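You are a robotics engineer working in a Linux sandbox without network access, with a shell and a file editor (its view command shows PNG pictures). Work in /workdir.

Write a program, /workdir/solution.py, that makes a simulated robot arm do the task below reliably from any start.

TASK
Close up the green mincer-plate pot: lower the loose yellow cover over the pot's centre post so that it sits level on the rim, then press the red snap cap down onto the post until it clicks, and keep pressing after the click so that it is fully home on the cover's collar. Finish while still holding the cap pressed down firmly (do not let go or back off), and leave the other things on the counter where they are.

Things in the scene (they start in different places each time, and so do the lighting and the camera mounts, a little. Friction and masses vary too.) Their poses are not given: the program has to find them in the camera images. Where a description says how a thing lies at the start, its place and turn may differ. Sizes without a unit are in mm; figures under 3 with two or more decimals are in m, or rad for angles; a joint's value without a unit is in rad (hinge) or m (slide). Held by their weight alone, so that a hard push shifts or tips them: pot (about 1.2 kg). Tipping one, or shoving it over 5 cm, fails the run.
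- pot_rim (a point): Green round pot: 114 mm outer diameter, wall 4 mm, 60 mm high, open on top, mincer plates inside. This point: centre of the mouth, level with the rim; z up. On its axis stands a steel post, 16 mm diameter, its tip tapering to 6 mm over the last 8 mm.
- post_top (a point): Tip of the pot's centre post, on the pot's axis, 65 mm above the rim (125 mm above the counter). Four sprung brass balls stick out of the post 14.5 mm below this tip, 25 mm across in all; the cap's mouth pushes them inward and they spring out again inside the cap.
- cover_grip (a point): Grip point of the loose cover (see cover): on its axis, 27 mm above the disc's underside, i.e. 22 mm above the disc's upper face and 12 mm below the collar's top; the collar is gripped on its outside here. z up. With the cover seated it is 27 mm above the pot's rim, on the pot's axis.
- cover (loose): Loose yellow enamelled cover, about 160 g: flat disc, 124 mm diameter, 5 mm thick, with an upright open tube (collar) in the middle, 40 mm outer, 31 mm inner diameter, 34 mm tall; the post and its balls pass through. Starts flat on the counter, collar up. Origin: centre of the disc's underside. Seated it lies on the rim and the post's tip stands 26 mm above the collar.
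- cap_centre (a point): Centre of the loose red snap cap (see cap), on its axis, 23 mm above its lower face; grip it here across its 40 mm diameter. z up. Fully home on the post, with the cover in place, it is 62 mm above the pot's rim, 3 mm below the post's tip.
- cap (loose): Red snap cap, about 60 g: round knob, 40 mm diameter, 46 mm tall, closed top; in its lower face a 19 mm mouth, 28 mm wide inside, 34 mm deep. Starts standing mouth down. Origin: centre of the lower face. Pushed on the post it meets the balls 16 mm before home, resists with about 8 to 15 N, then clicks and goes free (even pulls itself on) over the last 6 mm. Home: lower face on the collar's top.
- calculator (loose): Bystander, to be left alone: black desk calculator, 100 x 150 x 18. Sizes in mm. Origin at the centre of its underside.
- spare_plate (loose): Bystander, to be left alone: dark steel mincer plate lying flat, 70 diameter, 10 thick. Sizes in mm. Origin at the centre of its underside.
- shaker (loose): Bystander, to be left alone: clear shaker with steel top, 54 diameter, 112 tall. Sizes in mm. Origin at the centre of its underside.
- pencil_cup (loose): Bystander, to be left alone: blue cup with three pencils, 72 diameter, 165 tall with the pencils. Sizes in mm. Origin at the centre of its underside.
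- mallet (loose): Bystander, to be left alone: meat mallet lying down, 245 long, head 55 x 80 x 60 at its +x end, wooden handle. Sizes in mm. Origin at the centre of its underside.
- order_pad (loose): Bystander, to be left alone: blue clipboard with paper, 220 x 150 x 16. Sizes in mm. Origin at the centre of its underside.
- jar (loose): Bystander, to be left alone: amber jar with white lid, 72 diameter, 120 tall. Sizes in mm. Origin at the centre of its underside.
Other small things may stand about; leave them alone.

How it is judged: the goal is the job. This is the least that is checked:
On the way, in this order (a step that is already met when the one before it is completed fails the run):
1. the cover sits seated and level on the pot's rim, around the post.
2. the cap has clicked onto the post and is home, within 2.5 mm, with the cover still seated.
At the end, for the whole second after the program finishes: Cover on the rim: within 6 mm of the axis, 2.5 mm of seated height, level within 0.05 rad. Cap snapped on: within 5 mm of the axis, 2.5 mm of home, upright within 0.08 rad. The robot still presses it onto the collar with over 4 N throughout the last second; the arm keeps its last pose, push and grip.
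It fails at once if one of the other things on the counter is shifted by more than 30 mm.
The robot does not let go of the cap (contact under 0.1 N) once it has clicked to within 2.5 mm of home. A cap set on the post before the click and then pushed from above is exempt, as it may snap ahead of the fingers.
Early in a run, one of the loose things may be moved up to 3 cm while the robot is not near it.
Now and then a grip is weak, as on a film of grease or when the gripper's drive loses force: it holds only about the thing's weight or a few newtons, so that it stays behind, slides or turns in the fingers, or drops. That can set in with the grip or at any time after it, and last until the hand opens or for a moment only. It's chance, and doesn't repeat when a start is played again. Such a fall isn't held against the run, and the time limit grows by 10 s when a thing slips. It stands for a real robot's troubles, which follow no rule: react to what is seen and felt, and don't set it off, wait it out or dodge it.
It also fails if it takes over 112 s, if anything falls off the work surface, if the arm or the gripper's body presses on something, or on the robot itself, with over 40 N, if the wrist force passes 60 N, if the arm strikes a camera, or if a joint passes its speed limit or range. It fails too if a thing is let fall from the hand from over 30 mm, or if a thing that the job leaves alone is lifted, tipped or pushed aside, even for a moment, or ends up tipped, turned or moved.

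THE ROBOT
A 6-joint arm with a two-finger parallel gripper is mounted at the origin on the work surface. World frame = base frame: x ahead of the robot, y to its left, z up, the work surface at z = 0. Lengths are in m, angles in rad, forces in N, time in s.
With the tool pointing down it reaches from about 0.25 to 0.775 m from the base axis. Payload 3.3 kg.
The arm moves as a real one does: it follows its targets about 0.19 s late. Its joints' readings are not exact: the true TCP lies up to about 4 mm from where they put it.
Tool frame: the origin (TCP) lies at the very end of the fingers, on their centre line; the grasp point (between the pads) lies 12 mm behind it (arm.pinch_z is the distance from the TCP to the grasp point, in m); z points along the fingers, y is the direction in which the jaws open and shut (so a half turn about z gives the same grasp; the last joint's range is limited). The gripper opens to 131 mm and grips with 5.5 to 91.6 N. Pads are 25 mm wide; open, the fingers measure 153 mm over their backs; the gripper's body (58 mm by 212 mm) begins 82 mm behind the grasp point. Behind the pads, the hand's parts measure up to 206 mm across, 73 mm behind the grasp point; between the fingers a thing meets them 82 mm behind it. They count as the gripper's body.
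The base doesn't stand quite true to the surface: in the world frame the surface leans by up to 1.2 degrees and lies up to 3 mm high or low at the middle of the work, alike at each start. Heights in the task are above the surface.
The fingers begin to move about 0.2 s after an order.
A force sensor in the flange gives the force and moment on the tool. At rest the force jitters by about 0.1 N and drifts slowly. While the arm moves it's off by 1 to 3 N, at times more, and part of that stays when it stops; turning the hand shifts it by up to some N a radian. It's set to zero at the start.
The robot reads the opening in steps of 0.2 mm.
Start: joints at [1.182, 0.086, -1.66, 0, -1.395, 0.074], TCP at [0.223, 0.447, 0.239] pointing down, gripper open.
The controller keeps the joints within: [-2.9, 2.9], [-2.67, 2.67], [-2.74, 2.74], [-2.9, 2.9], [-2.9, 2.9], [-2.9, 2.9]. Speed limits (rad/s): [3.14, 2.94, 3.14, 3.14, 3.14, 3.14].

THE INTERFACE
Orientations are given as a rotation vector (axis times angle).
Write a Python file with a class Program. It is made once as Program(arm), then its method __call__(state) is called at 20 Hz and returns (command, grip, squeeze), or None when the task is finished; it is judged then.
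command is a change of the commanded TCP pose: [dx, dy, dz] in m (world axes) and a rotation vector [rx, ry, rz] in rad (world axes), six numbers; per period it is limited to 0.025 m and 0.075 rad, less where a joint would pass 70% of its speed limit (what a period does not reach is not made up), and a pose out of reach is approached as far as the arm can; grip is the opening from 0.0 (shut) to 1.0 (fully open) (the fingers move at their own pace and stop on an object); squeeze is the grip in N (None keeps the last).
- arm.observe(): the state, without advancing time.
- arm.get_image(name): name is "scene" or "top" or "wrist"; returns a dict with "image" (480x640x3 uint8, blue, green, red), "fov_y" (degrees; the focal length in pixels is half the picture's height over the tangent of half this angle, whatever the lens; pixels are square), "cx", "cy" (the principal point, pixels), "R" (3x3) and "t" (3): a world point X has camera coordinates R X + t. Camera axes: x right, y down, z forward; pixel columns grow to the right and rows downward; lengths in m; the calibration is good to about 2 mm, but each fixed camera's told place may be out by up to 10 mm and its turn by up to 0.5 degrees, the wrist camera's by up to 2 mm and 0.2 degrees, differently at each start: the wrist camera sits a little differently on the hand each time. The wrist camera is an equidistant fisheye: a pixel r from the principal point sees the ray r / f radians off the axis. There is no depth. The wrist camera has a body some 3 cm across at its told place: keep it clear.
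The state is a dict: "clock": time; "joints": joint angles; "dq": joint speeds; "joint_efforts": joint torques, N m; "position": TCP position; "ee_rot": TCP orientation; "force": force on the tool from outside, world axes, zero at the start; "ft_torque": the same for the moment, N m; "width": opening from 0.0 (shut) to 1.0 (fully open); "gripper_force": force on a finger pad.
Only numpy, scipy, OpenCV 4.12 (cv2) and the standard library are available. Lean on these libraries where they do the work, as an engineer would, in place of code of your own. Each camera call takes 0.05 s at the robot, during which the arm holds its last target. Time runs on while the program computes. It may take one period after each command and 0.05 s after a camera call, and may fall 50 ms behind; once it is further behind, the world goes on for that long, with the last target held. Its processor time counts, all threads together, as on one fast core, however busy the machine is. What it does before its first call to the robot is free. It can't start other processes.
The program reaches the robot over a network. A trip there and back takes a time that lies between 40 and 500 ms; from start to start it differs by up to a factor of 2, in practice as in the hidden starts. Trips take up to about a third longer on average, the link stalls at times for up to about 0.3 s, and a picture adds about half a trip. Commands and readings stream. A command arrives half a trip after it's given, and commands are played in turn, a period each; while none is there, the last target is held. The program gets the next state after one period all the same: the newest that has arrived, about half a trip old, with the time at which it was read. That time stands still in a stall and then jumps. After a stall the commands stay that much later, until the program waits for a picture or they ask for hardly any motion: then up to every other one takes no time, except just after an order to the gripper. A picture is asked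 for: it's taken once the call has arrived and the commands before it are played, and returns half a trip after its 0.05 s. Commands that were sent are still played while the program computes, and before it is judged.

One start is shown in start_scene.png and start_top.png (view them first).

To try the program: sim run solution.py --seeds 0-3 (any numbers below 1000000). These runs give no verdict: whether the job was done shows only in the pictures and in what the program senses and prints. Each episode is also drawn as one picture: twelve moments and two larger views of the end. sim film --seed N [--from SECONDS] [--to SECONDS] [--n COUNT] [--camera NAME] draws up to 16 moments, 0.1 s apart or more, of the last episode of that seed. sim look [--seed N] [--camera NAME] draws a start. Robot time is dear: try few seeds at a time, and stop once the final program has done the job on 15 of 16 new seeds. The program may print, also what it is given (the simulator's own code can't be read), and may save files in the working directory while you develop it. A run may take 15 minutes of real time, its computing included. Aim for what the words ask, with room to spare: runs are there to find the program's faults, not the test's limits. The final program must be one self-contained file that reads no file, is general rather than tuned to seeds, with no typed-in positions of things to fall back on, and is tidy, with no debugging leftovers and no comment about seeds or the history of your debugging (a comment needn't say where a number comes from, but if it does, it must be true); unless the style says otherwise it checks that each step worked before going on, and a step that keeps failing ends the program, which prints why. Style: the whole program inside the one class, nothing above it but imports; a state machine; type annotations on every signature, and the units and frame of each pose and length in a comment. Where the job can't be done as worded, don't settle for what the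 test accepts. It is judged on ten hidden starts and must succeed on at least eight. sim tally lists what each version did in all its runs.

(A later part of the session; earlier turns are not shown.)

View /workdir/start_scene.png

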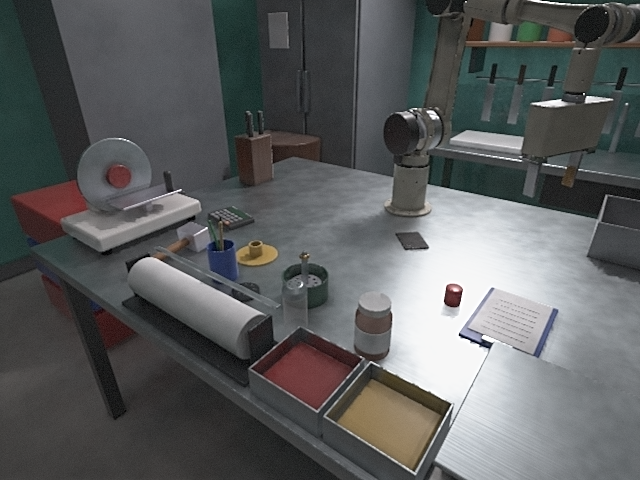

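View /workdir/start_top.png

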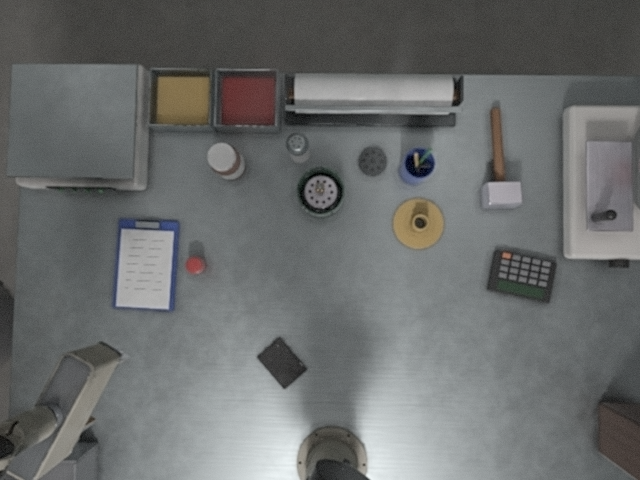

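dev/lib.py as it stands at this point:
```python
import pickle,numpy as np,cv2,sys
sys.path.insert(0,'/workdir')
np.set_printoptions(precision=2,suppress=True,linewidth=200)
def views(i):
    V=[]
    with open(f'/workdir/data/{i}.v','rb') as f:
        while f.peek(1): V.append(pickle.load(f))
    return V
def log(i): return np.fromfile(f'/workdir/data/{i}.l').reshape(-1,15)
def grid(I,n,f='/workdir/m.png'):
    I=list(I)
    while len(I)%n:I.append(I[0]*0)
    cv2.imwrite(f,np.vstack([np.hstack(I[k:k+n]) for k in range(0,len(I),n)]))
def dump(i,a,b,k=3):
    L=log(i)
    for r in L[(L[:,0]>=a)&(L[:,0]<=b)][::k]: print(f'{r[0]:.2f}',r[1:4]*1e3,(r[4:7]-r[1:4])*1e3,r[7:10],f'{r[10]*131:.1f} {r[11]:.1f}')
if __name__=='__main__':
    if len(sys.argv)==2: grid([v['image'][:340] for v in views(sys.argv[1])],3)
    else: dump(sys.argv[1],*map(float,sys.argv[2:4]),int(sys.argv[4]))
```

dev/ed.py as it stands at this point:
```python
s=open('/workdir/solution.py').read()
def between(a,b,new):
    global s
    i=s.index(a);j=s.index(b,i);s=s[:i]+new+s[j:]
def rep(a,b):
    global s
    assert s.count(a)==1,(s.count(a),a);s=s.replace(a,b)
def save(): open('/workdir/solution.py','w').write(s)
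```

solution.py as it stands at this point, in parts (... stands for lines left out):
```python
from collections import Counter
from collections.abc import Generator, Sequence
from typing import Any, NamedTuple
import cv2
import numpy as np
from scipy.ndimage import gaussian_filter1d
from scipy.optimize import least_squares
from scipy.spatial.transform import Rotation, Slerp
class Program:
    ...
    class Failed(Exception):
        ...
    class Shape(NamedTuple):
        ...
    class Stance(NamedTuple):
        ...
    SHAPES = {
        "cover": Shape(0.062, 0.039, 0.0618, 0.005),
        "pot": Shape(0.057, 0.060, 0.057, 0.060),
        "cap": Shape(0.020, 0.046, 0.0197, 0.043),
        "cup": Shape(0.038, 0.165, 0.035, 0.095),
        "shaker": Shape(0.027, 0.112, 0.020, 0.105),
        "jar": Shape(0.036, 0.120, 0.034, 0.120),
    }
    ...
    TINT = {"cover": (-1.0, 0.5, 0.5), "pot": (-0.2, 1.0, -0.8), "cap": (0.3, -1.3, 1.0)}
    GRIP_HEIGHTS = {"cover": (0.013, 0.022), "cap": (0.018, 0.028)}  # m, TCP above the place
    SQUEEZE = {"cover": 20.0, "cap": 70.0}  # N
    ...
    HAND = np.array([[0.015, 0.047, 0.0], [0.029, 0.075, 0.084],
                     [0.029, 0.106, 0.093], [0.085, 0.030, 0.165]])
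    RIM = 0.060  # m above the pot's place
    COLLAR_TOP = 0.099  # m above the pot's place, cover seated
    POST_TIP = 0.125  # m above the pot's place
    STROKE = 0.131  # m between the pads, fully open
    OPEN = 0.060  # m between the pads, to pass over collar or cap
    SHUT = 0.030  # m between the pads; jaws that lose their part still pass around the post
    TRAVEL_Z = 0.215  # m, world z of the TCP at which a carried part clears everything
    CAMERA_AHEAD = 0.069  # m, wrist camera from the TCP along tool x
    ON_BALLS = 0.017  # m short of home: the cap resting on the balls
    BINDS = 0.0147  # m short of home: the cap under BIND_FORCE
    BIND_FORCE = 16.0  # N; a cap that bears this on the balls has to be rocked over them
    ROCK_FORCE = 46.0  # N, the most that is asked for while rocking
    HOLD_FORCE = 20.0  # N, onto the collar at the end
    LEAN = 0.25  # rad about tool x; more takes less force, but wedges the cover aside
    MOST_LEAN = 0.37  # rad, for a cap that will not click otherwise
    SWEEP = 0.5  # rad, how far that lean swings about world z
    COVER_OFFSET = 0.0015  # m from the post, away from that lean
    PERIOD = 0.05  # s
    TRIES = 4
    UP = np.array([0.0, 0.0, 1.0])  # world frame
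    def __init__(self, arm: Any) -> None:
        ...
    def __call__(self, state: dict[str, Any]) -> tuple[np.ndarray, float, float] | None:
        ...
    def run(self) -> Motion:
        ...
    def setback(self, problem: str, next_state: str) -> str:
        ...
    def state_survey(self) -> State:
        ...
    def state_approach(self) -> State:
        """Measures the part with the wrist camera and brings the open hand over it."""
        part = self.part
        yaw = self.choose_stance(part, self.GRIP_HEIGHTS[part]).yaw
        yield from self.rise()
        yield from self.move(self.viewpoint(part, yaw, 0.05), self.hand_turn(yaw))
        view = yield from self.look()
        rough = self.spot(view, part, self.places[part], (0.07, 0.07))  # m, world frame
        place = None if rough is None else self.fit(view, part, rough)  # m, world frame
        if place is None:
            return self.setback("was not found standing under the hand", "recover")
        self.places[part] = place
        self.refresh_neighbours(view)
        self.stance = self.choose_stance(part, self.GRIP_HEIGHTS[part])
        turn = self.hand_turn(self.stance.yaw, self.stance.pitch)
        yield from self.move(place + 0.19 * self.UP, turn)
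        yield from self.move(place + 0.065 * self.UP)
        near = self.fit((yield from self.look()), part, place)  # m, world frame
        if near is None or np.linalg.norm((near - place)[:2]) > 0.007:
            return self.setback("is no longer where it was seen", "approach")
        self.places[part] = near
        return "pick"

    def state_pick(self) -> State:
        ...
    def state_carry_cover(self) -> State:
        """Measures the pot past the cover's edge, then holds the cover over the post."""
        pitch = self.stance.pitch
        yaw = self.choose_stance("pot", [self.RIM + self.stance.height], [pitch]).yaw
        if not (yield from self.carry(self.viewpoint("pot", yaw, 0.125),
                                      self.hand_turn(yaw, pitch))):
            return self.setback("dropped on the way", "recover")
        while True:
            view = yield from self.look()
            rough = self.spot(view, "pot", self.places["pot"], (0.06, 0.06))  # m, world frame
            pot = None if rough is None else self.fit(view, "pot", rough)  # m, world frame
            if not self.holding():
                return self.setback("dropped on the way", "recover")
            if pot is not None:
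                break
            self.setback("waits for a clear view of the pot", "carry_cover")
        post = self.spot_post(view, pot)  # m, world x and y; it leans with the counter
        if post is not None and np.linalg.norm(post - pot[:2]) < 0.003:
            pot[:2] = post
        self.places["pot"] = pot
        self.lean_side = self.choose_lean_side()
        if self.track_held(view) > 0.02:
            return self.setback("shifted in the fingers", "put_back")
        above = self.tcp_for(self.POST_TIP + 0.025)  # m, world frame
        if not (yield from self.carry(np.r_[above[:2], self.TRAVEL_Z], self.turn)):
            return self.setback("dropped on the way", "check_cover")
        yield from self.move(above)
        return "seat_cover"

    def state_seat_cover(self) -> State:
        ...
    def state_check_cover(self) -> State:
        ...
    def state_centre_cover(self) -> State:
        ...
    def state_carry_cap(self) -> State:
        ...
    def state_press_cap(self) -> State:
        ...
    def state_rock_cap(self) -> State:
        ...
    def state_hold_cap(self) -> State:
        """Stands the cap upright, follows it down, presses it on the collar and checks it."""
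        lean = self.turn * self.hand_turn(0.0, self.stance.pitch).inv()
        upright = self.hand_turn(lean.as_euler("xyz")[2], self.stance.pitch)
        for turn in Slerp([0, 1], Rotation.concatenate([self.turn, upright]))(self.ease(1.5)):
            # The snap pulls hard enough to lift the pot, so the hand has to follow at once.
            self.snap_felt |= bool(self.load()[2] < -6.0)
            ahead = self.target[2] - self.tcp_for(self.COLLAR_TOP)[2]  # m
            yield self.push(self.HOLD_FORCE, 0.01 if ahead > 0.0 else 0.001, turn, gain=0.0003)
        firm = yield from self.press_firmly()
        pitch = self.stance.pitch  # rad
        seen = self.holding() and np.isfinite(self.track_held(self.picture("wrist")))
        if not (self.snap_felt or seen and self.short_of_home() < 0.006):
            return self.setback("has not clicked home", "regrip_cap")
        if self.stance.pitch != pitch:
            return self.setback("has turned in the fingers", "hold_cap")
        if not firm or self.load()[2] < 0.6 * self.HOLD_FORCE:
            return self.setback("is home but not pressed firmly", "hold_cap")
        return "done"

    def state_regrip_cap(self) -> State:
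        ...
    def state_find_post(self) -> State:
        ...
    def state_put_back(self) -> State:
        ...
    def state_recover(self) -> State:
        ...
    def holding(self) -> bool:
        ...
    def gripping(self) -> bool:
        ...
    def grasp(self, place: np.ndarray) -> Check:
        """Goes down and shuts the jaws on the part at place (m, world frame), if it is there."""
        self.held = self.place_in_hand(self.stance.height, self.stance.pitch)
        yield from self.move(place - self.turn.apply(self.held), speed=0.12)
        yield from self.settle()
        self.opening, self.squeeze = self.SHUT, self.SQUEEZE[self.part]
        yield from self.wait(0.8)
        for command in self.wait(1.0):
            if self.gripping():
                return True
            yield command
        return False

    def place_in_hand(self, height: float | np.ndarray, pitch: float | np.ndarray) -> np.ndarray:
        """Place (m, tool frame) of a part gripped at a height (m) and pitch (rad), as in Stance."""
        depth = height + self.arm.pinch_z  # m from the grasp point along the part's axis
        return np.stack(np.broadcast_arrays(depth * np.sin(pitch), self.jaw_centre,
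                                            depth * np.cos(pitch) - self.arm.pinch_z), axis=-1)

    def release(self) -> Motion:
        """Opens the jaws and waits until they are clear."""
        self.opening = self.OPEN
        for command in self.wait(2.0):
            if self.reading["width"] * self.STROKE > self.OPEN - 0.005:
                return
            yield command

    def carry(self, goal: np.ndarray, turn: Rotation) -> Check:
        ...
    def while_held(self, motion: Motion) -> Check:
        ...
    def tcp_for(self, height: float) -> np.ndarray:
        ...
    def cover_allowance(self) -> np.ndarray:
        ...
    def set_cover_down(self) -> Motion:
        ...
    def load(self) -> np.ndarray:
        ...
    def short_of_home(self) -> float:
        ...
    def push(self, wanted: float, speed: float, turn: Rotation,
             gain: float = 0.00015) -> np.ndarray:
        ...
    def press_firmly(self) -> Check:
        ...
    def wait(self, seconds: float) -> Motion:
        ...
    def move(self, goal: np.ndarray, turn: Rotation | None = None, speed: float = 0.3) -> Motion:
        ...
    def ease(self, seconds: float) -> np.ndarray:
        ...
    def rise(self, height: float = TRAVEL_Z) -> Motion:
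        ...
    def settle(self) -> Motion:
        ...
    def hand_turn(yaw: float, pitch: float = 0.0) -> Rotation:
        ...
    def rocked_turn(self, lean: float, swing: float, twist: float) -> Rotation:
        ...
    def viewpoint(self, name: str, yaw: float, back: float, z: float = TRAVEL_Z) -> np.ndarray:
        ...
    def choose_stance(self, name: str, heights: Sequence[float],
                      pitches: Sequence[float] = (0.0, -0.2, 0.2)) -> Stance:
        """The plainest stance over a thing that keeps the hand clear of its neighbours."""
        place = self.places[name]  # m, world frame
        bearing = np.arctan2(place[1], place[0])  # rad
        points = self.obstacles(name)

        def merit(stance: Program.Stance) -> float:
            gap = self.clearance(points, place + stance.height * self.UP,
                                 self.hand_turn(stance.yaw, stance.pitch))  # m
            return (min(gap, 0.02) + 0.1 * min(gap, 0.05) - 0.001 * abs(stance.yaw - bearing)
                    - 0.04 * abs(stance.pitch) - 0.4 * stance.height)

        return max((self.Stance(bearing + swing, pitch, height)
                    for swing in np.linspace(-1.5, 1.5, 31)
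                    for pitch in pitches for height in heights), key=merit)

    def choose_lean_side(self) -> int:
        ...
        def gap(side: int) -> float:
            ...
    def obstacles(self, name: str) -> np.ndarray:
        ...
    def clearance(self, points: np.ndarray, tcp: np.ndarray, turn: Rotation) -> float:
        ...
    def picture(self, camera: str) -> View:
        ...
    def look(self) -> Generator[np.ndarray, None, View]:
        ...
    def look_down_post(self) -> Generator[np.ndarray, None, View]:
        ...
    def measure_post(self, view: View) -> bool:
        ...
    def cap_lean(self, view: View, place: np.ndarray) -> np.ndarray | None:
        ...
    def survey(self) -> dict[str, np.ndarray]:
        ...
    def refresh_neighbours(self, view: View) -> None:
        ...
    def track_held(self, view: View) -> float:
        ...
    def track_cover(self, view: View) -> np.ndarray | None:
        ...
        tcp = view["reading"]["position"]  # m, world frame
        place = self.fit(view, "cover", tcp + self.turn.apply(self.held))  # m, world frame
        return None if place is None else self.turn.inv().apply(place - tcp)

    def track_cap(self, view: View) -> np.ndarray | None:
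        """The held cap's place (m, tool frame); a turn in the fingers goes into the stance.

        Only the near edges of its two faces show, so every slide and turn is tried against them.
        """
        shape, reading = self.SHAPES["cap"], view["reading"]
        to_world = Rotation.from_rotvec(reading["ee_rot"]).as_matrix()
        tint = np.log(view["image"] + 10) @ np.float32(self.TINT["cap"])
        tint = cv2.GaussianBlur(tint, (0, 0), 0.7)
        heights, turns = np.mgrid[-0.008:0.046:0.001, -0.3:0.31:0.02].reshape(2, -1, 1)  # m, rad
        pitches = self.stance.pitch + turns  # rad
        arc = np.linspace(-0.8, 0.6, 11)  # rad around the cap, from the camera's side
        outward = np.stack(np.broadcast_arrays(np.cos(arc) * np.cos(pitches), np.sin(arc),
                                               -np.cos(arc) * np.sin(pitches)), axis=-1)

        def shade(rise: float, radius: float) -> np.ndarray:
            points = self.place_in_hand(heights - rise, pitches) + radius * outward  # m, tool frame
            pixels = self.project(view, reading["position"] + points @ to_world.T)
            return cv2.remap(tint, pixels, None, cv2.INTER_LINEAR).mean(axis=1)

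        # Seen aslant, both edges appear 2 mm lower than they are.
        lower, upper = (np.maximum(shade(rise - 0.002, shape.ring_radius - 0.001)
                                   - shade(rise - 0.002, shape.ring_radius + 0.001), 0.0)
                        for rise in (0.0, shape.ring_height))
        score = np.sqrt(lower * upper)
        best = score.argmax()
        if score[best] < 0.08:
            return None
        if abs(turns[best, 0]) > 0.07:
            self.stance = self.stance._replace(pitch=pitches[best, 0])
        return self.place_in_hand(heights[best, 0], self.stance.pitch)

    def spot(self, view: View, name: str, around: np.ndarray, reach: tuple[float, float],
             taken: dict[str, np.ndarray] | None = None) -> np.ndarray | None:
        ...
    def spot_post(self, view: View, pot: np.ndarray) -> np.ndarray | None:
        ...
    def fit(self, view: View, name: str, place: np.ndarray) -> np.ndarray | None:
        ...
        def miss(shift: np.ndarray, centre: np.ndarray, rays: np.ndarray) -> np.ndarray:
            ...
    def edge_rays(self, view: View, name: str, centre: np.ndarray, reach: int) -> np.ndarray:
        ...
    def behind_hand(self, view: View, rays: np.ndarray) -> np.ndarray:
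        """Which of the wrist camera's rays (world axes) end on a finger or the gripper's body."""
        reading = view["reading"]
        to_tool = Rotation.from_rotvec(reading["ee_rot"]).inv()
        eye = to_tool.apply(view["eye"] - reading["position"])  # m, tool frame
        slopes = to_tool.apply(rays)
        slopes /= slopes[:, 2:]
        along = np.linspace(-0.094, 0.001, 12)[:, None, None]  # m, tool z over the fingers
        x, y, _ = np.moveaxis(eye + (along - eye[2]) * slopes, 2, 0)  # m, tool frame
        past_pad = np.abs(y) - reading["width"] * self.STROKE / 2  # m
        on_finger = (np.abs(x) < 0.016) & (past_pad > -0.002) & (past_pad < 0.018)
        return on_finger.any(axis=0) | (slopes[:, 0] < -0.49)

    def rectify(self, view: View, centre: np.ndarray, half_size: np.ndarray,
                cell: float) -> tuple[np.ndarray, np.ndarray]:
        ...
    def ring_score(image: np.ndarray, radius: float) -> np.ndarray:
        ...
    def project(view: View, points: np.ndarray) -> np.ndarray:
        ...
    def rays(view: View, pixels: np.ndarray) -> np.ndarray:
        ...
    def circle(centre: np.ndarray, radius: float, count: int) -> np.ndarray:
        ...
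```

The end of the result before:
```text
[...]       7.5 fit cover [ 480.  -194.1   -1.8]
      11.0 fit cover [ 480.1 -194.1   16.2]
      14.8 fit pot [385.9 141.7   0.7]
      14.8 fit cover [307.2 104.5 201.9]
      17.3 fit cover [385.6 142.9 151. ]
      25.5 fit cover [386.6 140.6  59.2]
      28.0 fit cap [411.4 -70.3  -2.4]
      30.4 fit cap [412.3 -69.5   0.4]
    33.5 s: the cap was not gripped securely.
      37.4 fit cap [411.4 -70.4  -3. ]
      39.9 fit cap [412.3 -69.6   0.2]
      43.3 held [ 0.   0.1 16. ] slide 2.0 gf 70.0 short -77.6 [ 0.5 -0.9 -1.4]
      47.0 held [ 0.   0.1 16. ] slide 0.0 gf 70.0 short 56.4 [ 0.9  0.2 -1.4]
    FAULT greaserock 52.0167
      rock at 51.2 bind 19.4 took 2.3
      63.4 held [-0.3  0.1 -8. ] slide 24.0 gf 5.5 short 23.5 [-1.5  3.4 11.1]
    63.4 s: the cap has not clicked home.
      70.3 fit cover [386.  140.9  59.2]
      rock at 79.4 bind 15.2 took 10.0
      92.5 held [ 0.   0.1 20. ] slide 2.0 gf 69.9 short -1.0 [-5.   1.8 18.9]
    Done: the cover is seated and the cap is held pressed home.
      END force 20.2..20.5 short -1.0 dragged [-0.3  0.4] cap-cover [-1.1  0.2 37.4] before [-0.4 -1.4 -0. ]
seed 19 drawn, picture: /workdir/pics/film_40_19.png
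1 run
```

```bash
cd /workdir; python3 - <<'E'
import sys;sys.path.insert(0,'dev')
from lib import *
O=[]
for i in(9229278491,9359653706,9425143431):
    for k,v in enumerate(views(i)):
        r=v['reading']
        if v['part']=='cap' and (r['width']<.33 or .16<r['position'][2]<.2 or k==8) and not(i==9359653706 and k>13):
            O.append(cv2.putText(cv2.resize(v['image'][y:=(90 if .18<r['position'][2] else 200):y+130,280:410],None,fx=3,fy=3),f"{i%1000} {r['clock']:.0f}",(5,25),0,.8,(255,255,0),2) if 0 else None)
            y=90 if .18<r['position'][2] else 200
            O[-1]=cv2.putText(cv2.resize(v['image'][y:y+130,280:410],None,fx=3,fy=3),f"{i%1000} {r['clock']:.0f}",(5,25),0,.8,(255,255,0),2)
grid(O,4)
E
python3 - <<'E'
import sys;sys.path.insert(0,'dev')
from lib import *
O=[]
for i in(9229278491,9359653706,9425143431):
    for k,v in enumerate(views(i)):
        r=v['reading']
        if v['part']=='cap' and (r['width']<.33 or .16<r['position'][2]<.2 or k==8) and not(i==9359653706 and k>13):
            y=90 if .18<r['position'][2] else 200
            O.append(cv2.putText(cv2.resize(v['image'][y:y+130,280:410],None,fx=3,fy=3),f"{i%1000} {r['clock']:.0f}",(5,25),0,.8,(255,255,0),2))
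grid(O,4)
dump(9229278491,80.8,85,4);print();dump(9229278491,45.5,56,10);print();dump(9359653706,32,35,5)
E
```

View /workdir/m.png

```text
80.81 [480.02 -72.65 128.45] [-2.39  4.44 -4.91] [-1.51 -3.74 45.29] 38.8 70.2
81.00 [479.8  -72.6  128.34] [-2.42  4.52 -4.83] [-1.27 -4.35 44.32] 38.8 70.2
81.22 [480.02 -72.44 128.24] [-2.97  4.54 -4.75] [-0.64  0.44 50.41] 38.8 70.1
81.40 [478.73 -71.82 123.89] [-1.98  4.03 -0.91] [ 4.46 -4.88  1.43] 38.8 69.9
81.58 [476.67 -70.46 121.26] [-0.03  2.42  0.62] [ 2.94 -4.71  0.47] 38.8 69.9
81.82 [475.33 -69.11 121.25] [ 1.07  0.53 -0.38] [ 1.75 -3.7   2.35] 38.8 69.9
81.99 [475.92 -68.36 121.19] [ 0.16 -0.95 -1.39] [ 0.03 -4.03  0.22] 38.8 69.9
82.22 [476.63 -67.44 120.82] [-0.92 -2.71 -2.08] [ 1.65 -2.67  1.02] 38.8 69.9
82.38 [476.58 -68.03 120.31] [-1.21 -2.89 -2.61] [2.4  0.62 2.81] 38.8 69.9
82.61 [476.39 -69.37 119.42] [-1.28 -2.14 -2.65] [3.41 3.62 5.2 ] 38.8 69.9
82.80 [476.14 -70.41 118.63] [-1.18 -1.41 -2.39] [3.19 3.01 7.05] 38.8 69.9
83.00 [475.97 -71.08 117.94] [-1.03 -0.77 -1.99] [3.48 3.42 7.43] 38.8 69.9
83.19 [475.89 -71.39 117.53] [-0.94 -0.44 -1.89] [ 2.45  3.18 10.61] 38.8 69.9
83.42 [475.9  -71.52 117.37] [-0.95 -0.29 -1.99] [ 2.55  4.17 12.35] 38.8 69.9
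83.61 [475.93 -71.54 117.32] [-0.98 -0.25 -2.13] [ 1.96  4.02 15.22] 38.8 69.9
83.82 [475.94 -71.55 117.29] [-1.   -0.21 -2.22] [ 1.24  3.87 17.24] 38.8 69.9
83.99 [475.97 -71.55 117.28] [-1.03 -0.19 -2.28] [ 0.62  4.12 18.41] 38.8 69.9
84.52 [476.   -71.55 117.26] [-1.05 -0.18  0.18] [ 0.25  4.03 20.19] 38.8 69.9
84.76 [476.   -71.56 117.27] [-1.06 -0.17  1.  ] [ 0.18  4.17 20.18] 38.8 69.9
84.94 [476.04 -71.56 117.46] [-1.09 -0.17  0.8 ] [2.97 1.89 1.35] 38.8 69.9

45.51 [476.33 -72.35 133.24] [-1.07  0.97 -2.69] [-0.58  2.1  20.88] 39.2 70.0
46.02 [476.64 -70.66 131.93] [-2.08  0.9  -1.  ] [-2.91  6.84 37.99] 39.2 70.1
46.51 [475.13 -69.17 129.16] [-0.52 -0.93  0.55] [4.45 2.24 9.35] 40.5 5.5
47.02 [475.14 -68.81 128.49] [-0.2  -2.57 -0.18] [ 1.56  0.29 10.73] 40.5 5.5
47.52 [476.11 -69.87 127.63] [-0.95 -2.37 -0.02] [ 2.56  2.08 12.69] 40.5 5.5
48.02 [476.37 -70.6  127.19] [-1.21 -1.67 -0.24] [ 2.96  1.89 14.02] 40.5 5.5
48.51 [476.38 -70.94 126.35] [-1.22 -1.32  0.06] [ 3.57  1.69 13.74] 40.5 5.5
48.98 [476.33 -70.91 126.1 ] [-1.16 -1.35 -0.19] [ 3.22  0.17 14.1 ] 40.5 5.5
49.52 [476.23 -70.89 125.81] [-1.07 -1.37 -0.39] [ 3.78  0.31 14.2 ] 40.5 5.5
50.01 [476.15 -70.9  125.55] [-0.98 -1.37 -0.63] [ 3.76  0.27 13.41] 40.5 5.5
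50.52 [476.07 -70.9  125.29] [-0.9  -1.36 -0.88] [ 4.19 -0.05 12.98] 40.5 5.5
51.02 [475.98 -70.88 125.02] [-0.82 -1.38 -1.13] [ 4.31 -0.53 13.75] 40.5 5.5
51.48 [476.07 -70.9  124.75] [-0.9  -1.37 -1.42] [ 3.    0.29 12.73] 40.5 5.5
51.99 [476.23 -70.9  124.42] [-1.06 -1.36 -1.66] [ 2.42  0.74 12.98] 40.5 5.5
52.52 [476.45 -70.91 124.07] [-1.29 -1.35 -1.9 ] [ 1.79  0.75 12.98] 40.5 5.5
53.02 [476.71 -70.91 123.71] [-1.55 -1.35 -2.13] [ 2.23  0.38 12.37] 40.5 5.5
53.49 [477.1  -70.91 123.4 ] [-1.93 -1.35 -2.41] [ 2.25  0.9  12.93] 40.5 5.5
53.99 [477.22 -70.92 122.89] [-2.05 -1.34 -2.46] [ 2.59  1.18 13.74] 40.5 5.5
54.50 [477.41 -70.94 122.4 ] [-2.25 -1.33 -2.51] [ 3.05  0.48 13.93] 40.5 5.5
55.02 [477.45 -70.94 121.87] [-2.29 -1.33 -2.49] [ 3.1   0.28 13.87] 40.5 5.5
55.51 [477.51 -70.95 121.39] [-2.35 -1.31 -2.53] [ 3.04  0.17 13.75] 40.5 5.5

32.08 [643.49 270.24  22.46] [-0.31 -0.46 -1.09] [2.84 1.25 0.39] 60.0 0.0
32.33 [643.33 270.15  21.88] [-0.14 -0.38 -0.51] [3.26 1.86 0.72] 60.0 0.0
32.59 [643.32 270.13  21.85] [-0.13 -0.36 -0.48] [3.11 1.79 0.28] 60.0 0.0
32.83 [643.33 270.15  21.87] [-0.14 -0.37 -0.5 ] [3.1  2.17 1.  ] 38.6 70.0
33.08 [643.34 270.12  21.84] [-0.15 -0.35  4.03] [2.35 2.09 2.86] 38.6 70.0
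33.33 [643.35 270.12  21.84] [-0.16 -0.35 17.52] [2.43 2.01 3.09] 38.6 70.0
33.58 [640.64 267.89  26.89] [ 2.55  1.88 12.48] [ 3.29  1.42 -1.67] 38.6 70.0
33.83 [643.21 269.71  38.72] [-0.02  0.06  0.65] [ 3.81  1.05 -0.56] 38.6 70.0
34.38 [643.29 270.05  39.84] [-0.11 -0.28 -0.47] [ 3.42  1.36 -0.23] 38.8 70.4
34.64 [643.28 270.07  39.83] [-0.13 -0.31 -0.67] [3.67 0.57 0.48] 39.4 7.0
34.89 [643.27 270.07  39.82] [-0.43 -0.42 -2.95] [3.46 0.72 0.35] 39.4 7.0
  File "<stdin>", line 8
    O.append(cv2.putText(cv2.resize(v['image'][y:=(90 if .18<r['position'][2] else 200):y+130,280:410],None,fx=3,fy=3),f"{i%1000} {r['clock']:.0f}",(5,25),0,.8,(255,255,0),2) if 0 else None)
                                                                                       ^
SyntaxError: invalid syntax
```

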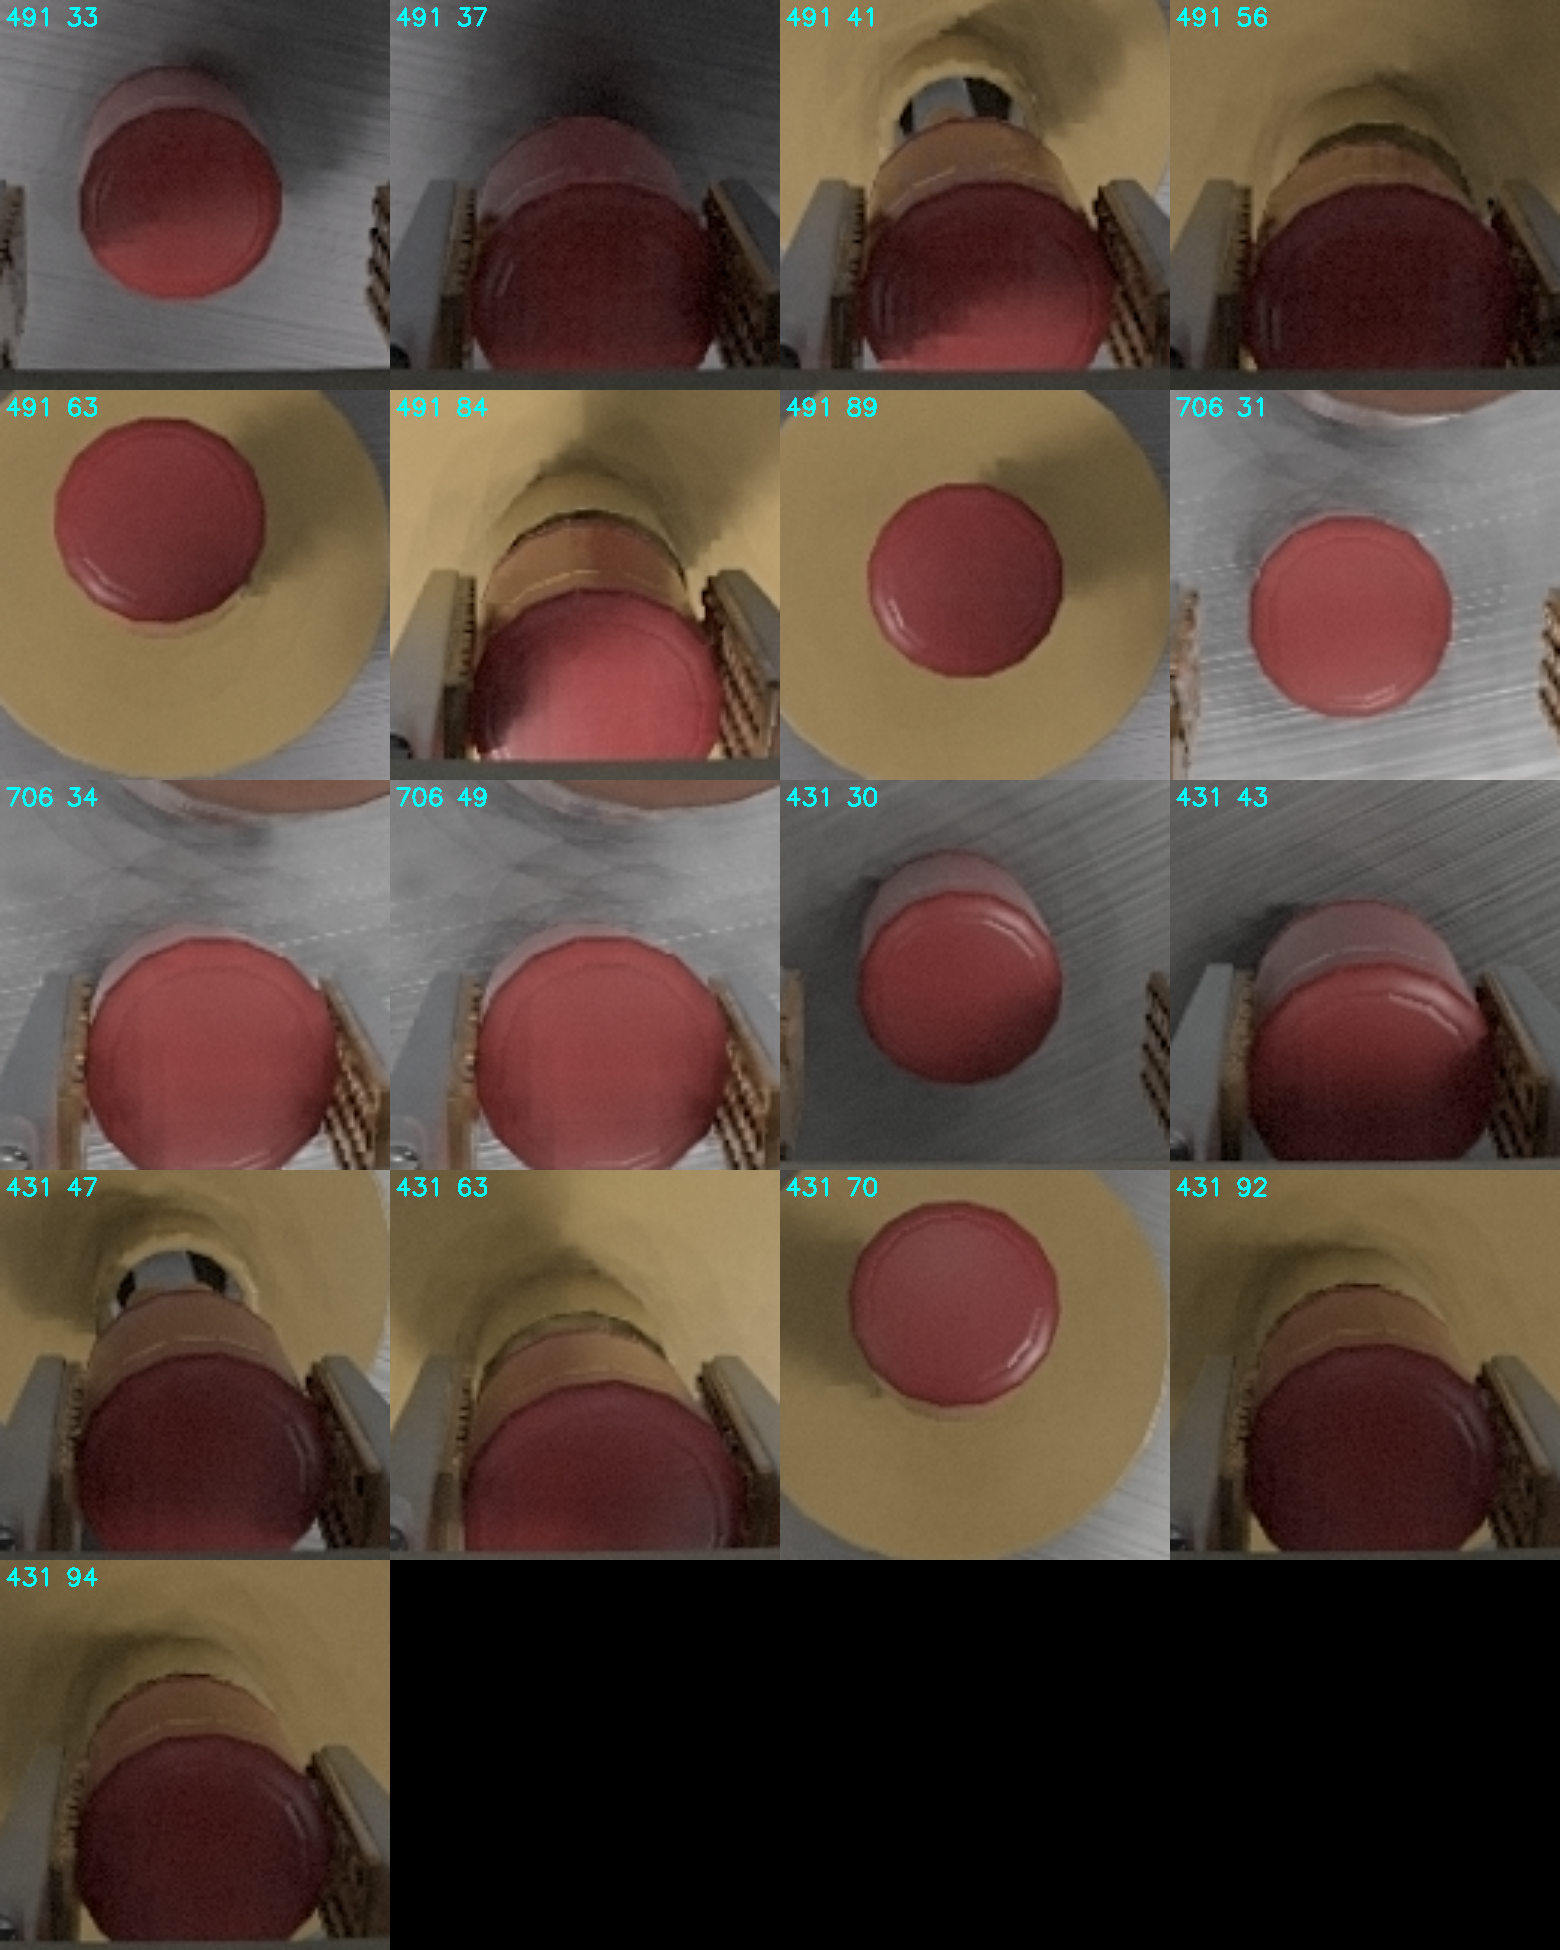

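```bash
cd /workdir; cat > dev/edit5.py <<'E'
from ed import *
between('        Only the near edges of its two faces','    def spot(','''        The top's ring gives where the cap is, and the near edge of its lower face how it leans.
        """
        shape, reading = self.SHAPES["cap"], view["reading"]
        to_world = Rotation.from_rotvec(reading["ee_rot"]).as_matrix()
        eye = (view["eye"] - reading["position"]) @ to_world  # m, tool frame
        tint = np.log(view["image"] + 10) @ np.float32(self.TINT["cap"])
        tint = cv2.GaussianBlur(tint, (0, 0), 0.7)

        def contrast(centres: np.ndarray, arc: np.ndarray) -> np.ndarray:
            """Mean fall of the tint across arcs (rad) around centres (m, tool frame)."""
            outward = self.hand_turn(0.0, self.stance.pitch).inv().apply(
                np.c_[np.cos(arc), np.sin(arc), np.zeros_like(arc)])
            inner, outer = (centres[:, None] + (shape.ring_radius + step) * outward
                            for step in (-0.0007, 0.0007))  # m, tool frame
            inside, outside = (
                cv2.remap(tint, self.project(view, reading["position"] + points @ to_world.T),
                          None, cv2.INTER_LINEAR) for points in (inner, outer))
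            shown = (outer - eye)[..., 0] > self.BODY_SLOPE * (outer - eye)[..., 2]
            return ((inside - outside) * shown).mean(axis=1)

        x, z = np.mgrid[-0.012:0.012:0.0004, -0.056:0.002:0.001].reshape(2, -1)  # m, tool frame
        tops = np.c_[x, np.full_like(x, self.jaw_centre), z]  # m, tool frame
        scores = contrast(tops, np.linspace(-np.pi, np.pi, 32, endpoint=False))
        if scores.max() < 0.05:
            return None
        top = tops[scores.argmax()]  # m, tool frame
        pitches = np.arange(-0.18, 0.4, 0.01)  # rad; below these the top hides the lower edge
        down = np.c_[np.sin(pitches), np.zeros_like(pitches), np.cos(pitches)]  # tool axes
        scores = contrast(top + shape.ring_height * down, np.linspace(-0.6, 0.8, 15))
        self.dbg = (top * 1e3, pitches[scores.argmax()], scores.max())
        if scores.max() > 0.05 and abs(pitches[scores.argmax()] - self.stance.pitch) > 0.045:
            self.stance = self.stance._replace(pitch=pitches[scores.argmax()])
        return top - self.hand_turn(0.0, self.stance.pitch).inv().apply(shape.ring_height * self.UP)

''')
rep("slopes[:, 0] < -0.49","slopes[:, 0] < self.BODY_SLOPE")
rep("    ON_BALLS =","    BODY_SLOPE = -0.49  # tool x over z of the wrist camera's ray that grazes the gripper's body\n    ON_BALLS =")
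rep("(0.0, -0.2, 0.2)","(0.0, -0.12, 0.12)")
between("    def place_in_hand","    def release","")
rep('''        self.held = self.place_in_hand(self.stance.height, self.stance.pitch)
''','''        pinch = np.array([0.0, self.jaw_centre, -self.arm.pinch_z])  # m, tool frame
        self.held = pinch - self.turn.inv().apply((self.stance.height + self.arm.pinch_z) * self.UP)
''')
between('        near = self.fit((yield','        return "pick"','''        view = yield from self.look()
        near = self.fit(view, part, place)  # m, world frame
        if near is None or np.linalg.norm((near - place)[:2]) > 0.007:
            return self.setback("is no longer where it was seen", "approach")
        # The close view gives the better line of sight, the one from above the better height.
        sight = near + self.SHAPES[part].ring_height * self.UP - view["eye"]  # m, world axes
        self.places[part] = near + (place[2] - near[2]) * sight / sight[2]
''')
rep("        firm = yield from self.press_firmly()","        firm = self.gripping() and (yield from self.press_firmly())")
rep("seen and self.short_of_home() < 0.006","seen and self.short_of_home() < 0.007")
rep('''            return self.setback("is home but''','''            self.squeeze = 90.0
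            return self.setback("is home but''')
save()
E
python3 dev/edit5.py; cat > dev/t6.py <<'E'
from lib import *
from solution import *
import glob,time,os
P=Program.__new__(Program)
for f in sorted(glob.glob('/workdir/data/*.v'),key=os.path.getmtime)[2:]:
    i=f.split('/')[-1][:-2];V=views(i);o=''
    for k,v in enumerate(V):
        v['image']=v['image'].astype(np.float32);r=v['reading'];R=Rotation.from_rotvec(r['ee_rot'])
        if not .28<r['width']<.33:continue
        if v['part']=='cover':
            c=P.fit(v,'cover',r['position']-[0,0,.013])
            if c is not None:P.jaw_centre=R.inv().apply(c-r['position'])[1]
        else:
            p=round((R*P.hand_turn(0)).as_euler('xyz')[1],1);P.stance=P.Stance(0,p,0);t=time.time();h=P.track_cap(v);t=time.time()-t
            o+=' | None' if h is None else f" | x{h[0]*1e3:.1f} z{h[2]*1e3:.0f} p{P.dbg[1]-p:.2f}({P.dbg[2]:.2f}) s{(r['position']+R.apply(h)-v['places']['pot'])[2]*1e3-99:.0f}"
    print(i[-4:],o)
print(t)
E
python3 dev/t6.py
```

```text
3556  | x1.2 z16 p-0.01(0.14) s-76 | x1.6 z15 p-0.02(0.10) s57 | x2.0 z14 p-0.02(0.12) s18
7759  | x1.2 z16 p-0.02(0.19) s-81 | x3.2 z11 p-0.01(0.14) s61 | x2.8 z12 p-0.04(0.18) s20
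4038  | x1.2 z16 p-0.02(0.16) s-80 | x0.8 z17 p-0.02(0.12) s55 | x0.8 z17 p-0.02(0.15) s16
4182  | x2.0 z14 p-0.02(0.12) s-79 | x1.6 z15 p-0.01(0.07) s58 | x1.6 z16 p-0.02(0.09) s16
3306  | x0.4 z18 p-0.02(0.15) s-82 | x1.2 z17 p-0.02(0.12) s55 | x0.8 z17 p-0.02(0.15) s16
9788  | x1.2 z16 p-0.02(0.16) s-80 | x0.8 z17 p-0.01(0.12) s55 | x0.8 z17 p-0.02(0.15) s16
2641  | x1.2 z16 p-0.02(0.16) s-80 | x1.2 z16 p-0.02(0.12) s56 | x1.2 z16 p-0.03(0.15) s17
4263  | x0.4 z18 p-0.02(0.16) s-82 | x1.2 z17 p-0.03(0.12) s55 | x1.6 z15 p-0.03(0.14) s17
0573  | x0.4 z18 p-0.02(0.15) s-82 | x0.8 z17 p0.01(0.12) s55 | x1.2 z17 p-0.03(0.15) s16
7549  | x1.2 z16 p-0.02(0.16) s-80 | x1.2 z16 p-0.02(0.12) s56 | x-0.5 z17 p0.08(0.17) s15
1739  | x0.4 z18 p-0.02(0.15) s-82 | x0.8 z17 p-0.02(0.12) s55 | x-0.5 z17 p0.07(0.19) s8
2692  | x1.2 z16 p-0.02(0.16) s-80 | x0.8 z17 p-0.02(0.12) s55 | x0.8 z17 p-0.02(0.16) s14
3321  | x2.0 z14 p-0.02(0.12) s-79 | x1.6 z15 p-0.01(0.08) s58 | x1.6 z15 p-0.02(0.09) s3
9702  | x0.4 z18 p-0.02(0.16) s-82 | x1.2 z17 p-0.03(0.12) s55 | x1.2 z16 p-0.03(0.15) s3
6299  | x1.2 z16 p-0.02(0.19) s-81 | x3.2 z11 p-0.01(0.14) s61 | x2.8 z12 p-0.04(0.19) s6
9572 
1523  | x4.1 z17 p-0.03(0.24) s-76 | x5.2 z8 p-0.07(0.18) s64 | x3.7 z19 p-0.04(0.21) s-0 | x4.1 z18 p-0.04(0.22) s1
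6663  | x2.0 z14 p-0.03(0.21) s-75 | x1.6 z16 p-0.02(0.15) s56 | x2.0 z14 p-0.04(0.21) s5 | x2.0 z14 p-0.04(0.21) s5
5066  | x3.6 z16 p0.02(0.13) s-79 | x0.8 z17 p0.00(0.15) s-75 | x0.8 z17 p-0.01(0.08) s55 | x1.2 z16 p-0.02(0.11) s4 | x1.2 z16 p-0.02(0.11) s4
4626  | x1.2 z17 p-0.02(0.14) s-82 | x1.2 z17 p-0.02(0.08) s56 | x1.6 z15 p-0.02(0.11) s3 | x1.6 z15 p-0.02(0.11) s3
5402  | x0.8 z17 p-0.01(0.15) s-78 | x2.0 z13 p-0.01(0.11) s59 | x3.6 z9 p-0.03(0.13) s10 | x0.4 z18 p-0.01(0.13) s1
4082  | x0.4 z17 p-0.01(0.15) s-77 | x0.8 z16 p-0.01(0.09) s56 | x0.8 z16 p-0.02(0.11) s3 | x0.8 z16 p-0.02(0.11) s3
6893  | x1.2 z16 p-0.02(0.09) s-75 | x1.2 z16 p-0.02(0.08) s56 | x1.2 z16 p-0.02(0.08) s3 | x0.8 z17 p-0.02(0.08) s2
6875  | x0.4 z17 p-0.01(0.13) s-79 | x0.8 z16 p-0.01(0.12) s56 | x0.8 z16 p-0.02(0.12) s4 | x0.8 z16 p-0.02(0.12) s4
7865  | x2.0 z13 p-0.02(0.16) s-74 | x2.0 z13 p-0.02(0.11) s60 | x0.8 z16 p-0.01(0.13) s11 | x0.4 z18 p0.00(0.11) s7 | x0.4 z18 p0.00(0.12) s4 | x3.2 z9 p-0.03(0.13) s12 | x0.8 z17 p-0.01(0.15) s2 | x2.8 z11 p-0.01(0.15) s8 | x2.0 z13 p0.00(0.14) s6 | x2.4 z12 p-0.01(0.12) s7 | x2.0 z13 p-0.01(0.12) s8 | x2.8 z11 p-0.03(0.13) s8 | x3.6 z9 p-0.03(0.11) s12 | x0.4 z18 p-0.01(0.13) s1 | x2.8 z11 p-0.02(0.13) s8
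9065  | x0.8 z17 p-0.01(0.11) s-78 | x2.0 z13 p-0.01(0.09) s59 | x1.2 z17 p-0.02(0.12) s1 | x1.2 z17 p-0.02(0.12) s1
9393  | x0.4 z17 p-0.01(0.14) s-79 | x1.6 z15 p-0.02(0.13) s57 | x1.6 z14 p-0.03(0.12) s5 | x1.6 z14 p-0.03(0.12) s5
3049  | x1.2 z15 p-0.01(0.13) s-75 | x2.0 z14 p-0.02(0.09) s59 | x0.8 z17 p-0.02(0.12) s1 | x0.8 z17 p-0.02(0.12) s1
4543  | x1.2 z15 p-0.01(0.13) s-76 | x0.8 z16 p-0.01(0.10) s56 | x0.8 z16 p-0.01(0.13) s3 | x0.8 z17 p-0.02(0.12) s2
1020  | x0.8 z17 p-0.01(0.11) s-78 | x1.6 z15 p-0.01(0.09) s57 | x1.2 z16 p-0.01(0.11) s2 | x1.2 z16 p-0.01(0.11) s2
6757  | x0.8 z16 p-0.01(0.14) s-78 | x1.2 z15 p-0.01(0.13) s57 | x2.0 z14 p-0.04(0.15) s6 | x2.0 z14 p-0.04(0.15) s6
0994  | x1.6 z15 p-0.02(0.14) s-75 | x2.0 z14 p-0.02(0.09) s59 | x1.6 z15 p-0.02(0.10) s3 | x1.6 z15 p-0.02(0.10) s3
6845  | x1.2 z15 p-0.02(0.13) s-76 | x0.8 z16 p-0.01(0.09) s56 | x0.0 z19 p-0.02(0.12) s-0 | x0.4 z18 p-0.02(0.12) s1
8491  | x0.0 z19 p0.01(0.15) s-77 | x1.2 z15 p-0.01(0.11) s57 | x1.7 z-4 p-0.12(0.09) s27 | x-1.2 z15 p-0.01(0.14) s4
3706  | x-4.9 z17 p0.02(0.04) s-77 | x-4.5 z16 p0.02(0.04) s-76 | x-4.9 z17 p0.02(0.04) s-77 | x-5.3 z18 p0.02(0.05) s-78 | x-4.9 z17 p0.02(0.05) s-77
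3431  | x0.0 z18 p-0.01(0.14) s-80 | x0.8 z16 p-0.02(0.10) s56 | x-1.9 z-3 p-0.10(0.10) s19 | x2.0 z16 p-0.03(0.13) s3 | x2.4 z15 p-0.03(0.13) s4
0.017492294311523438
```

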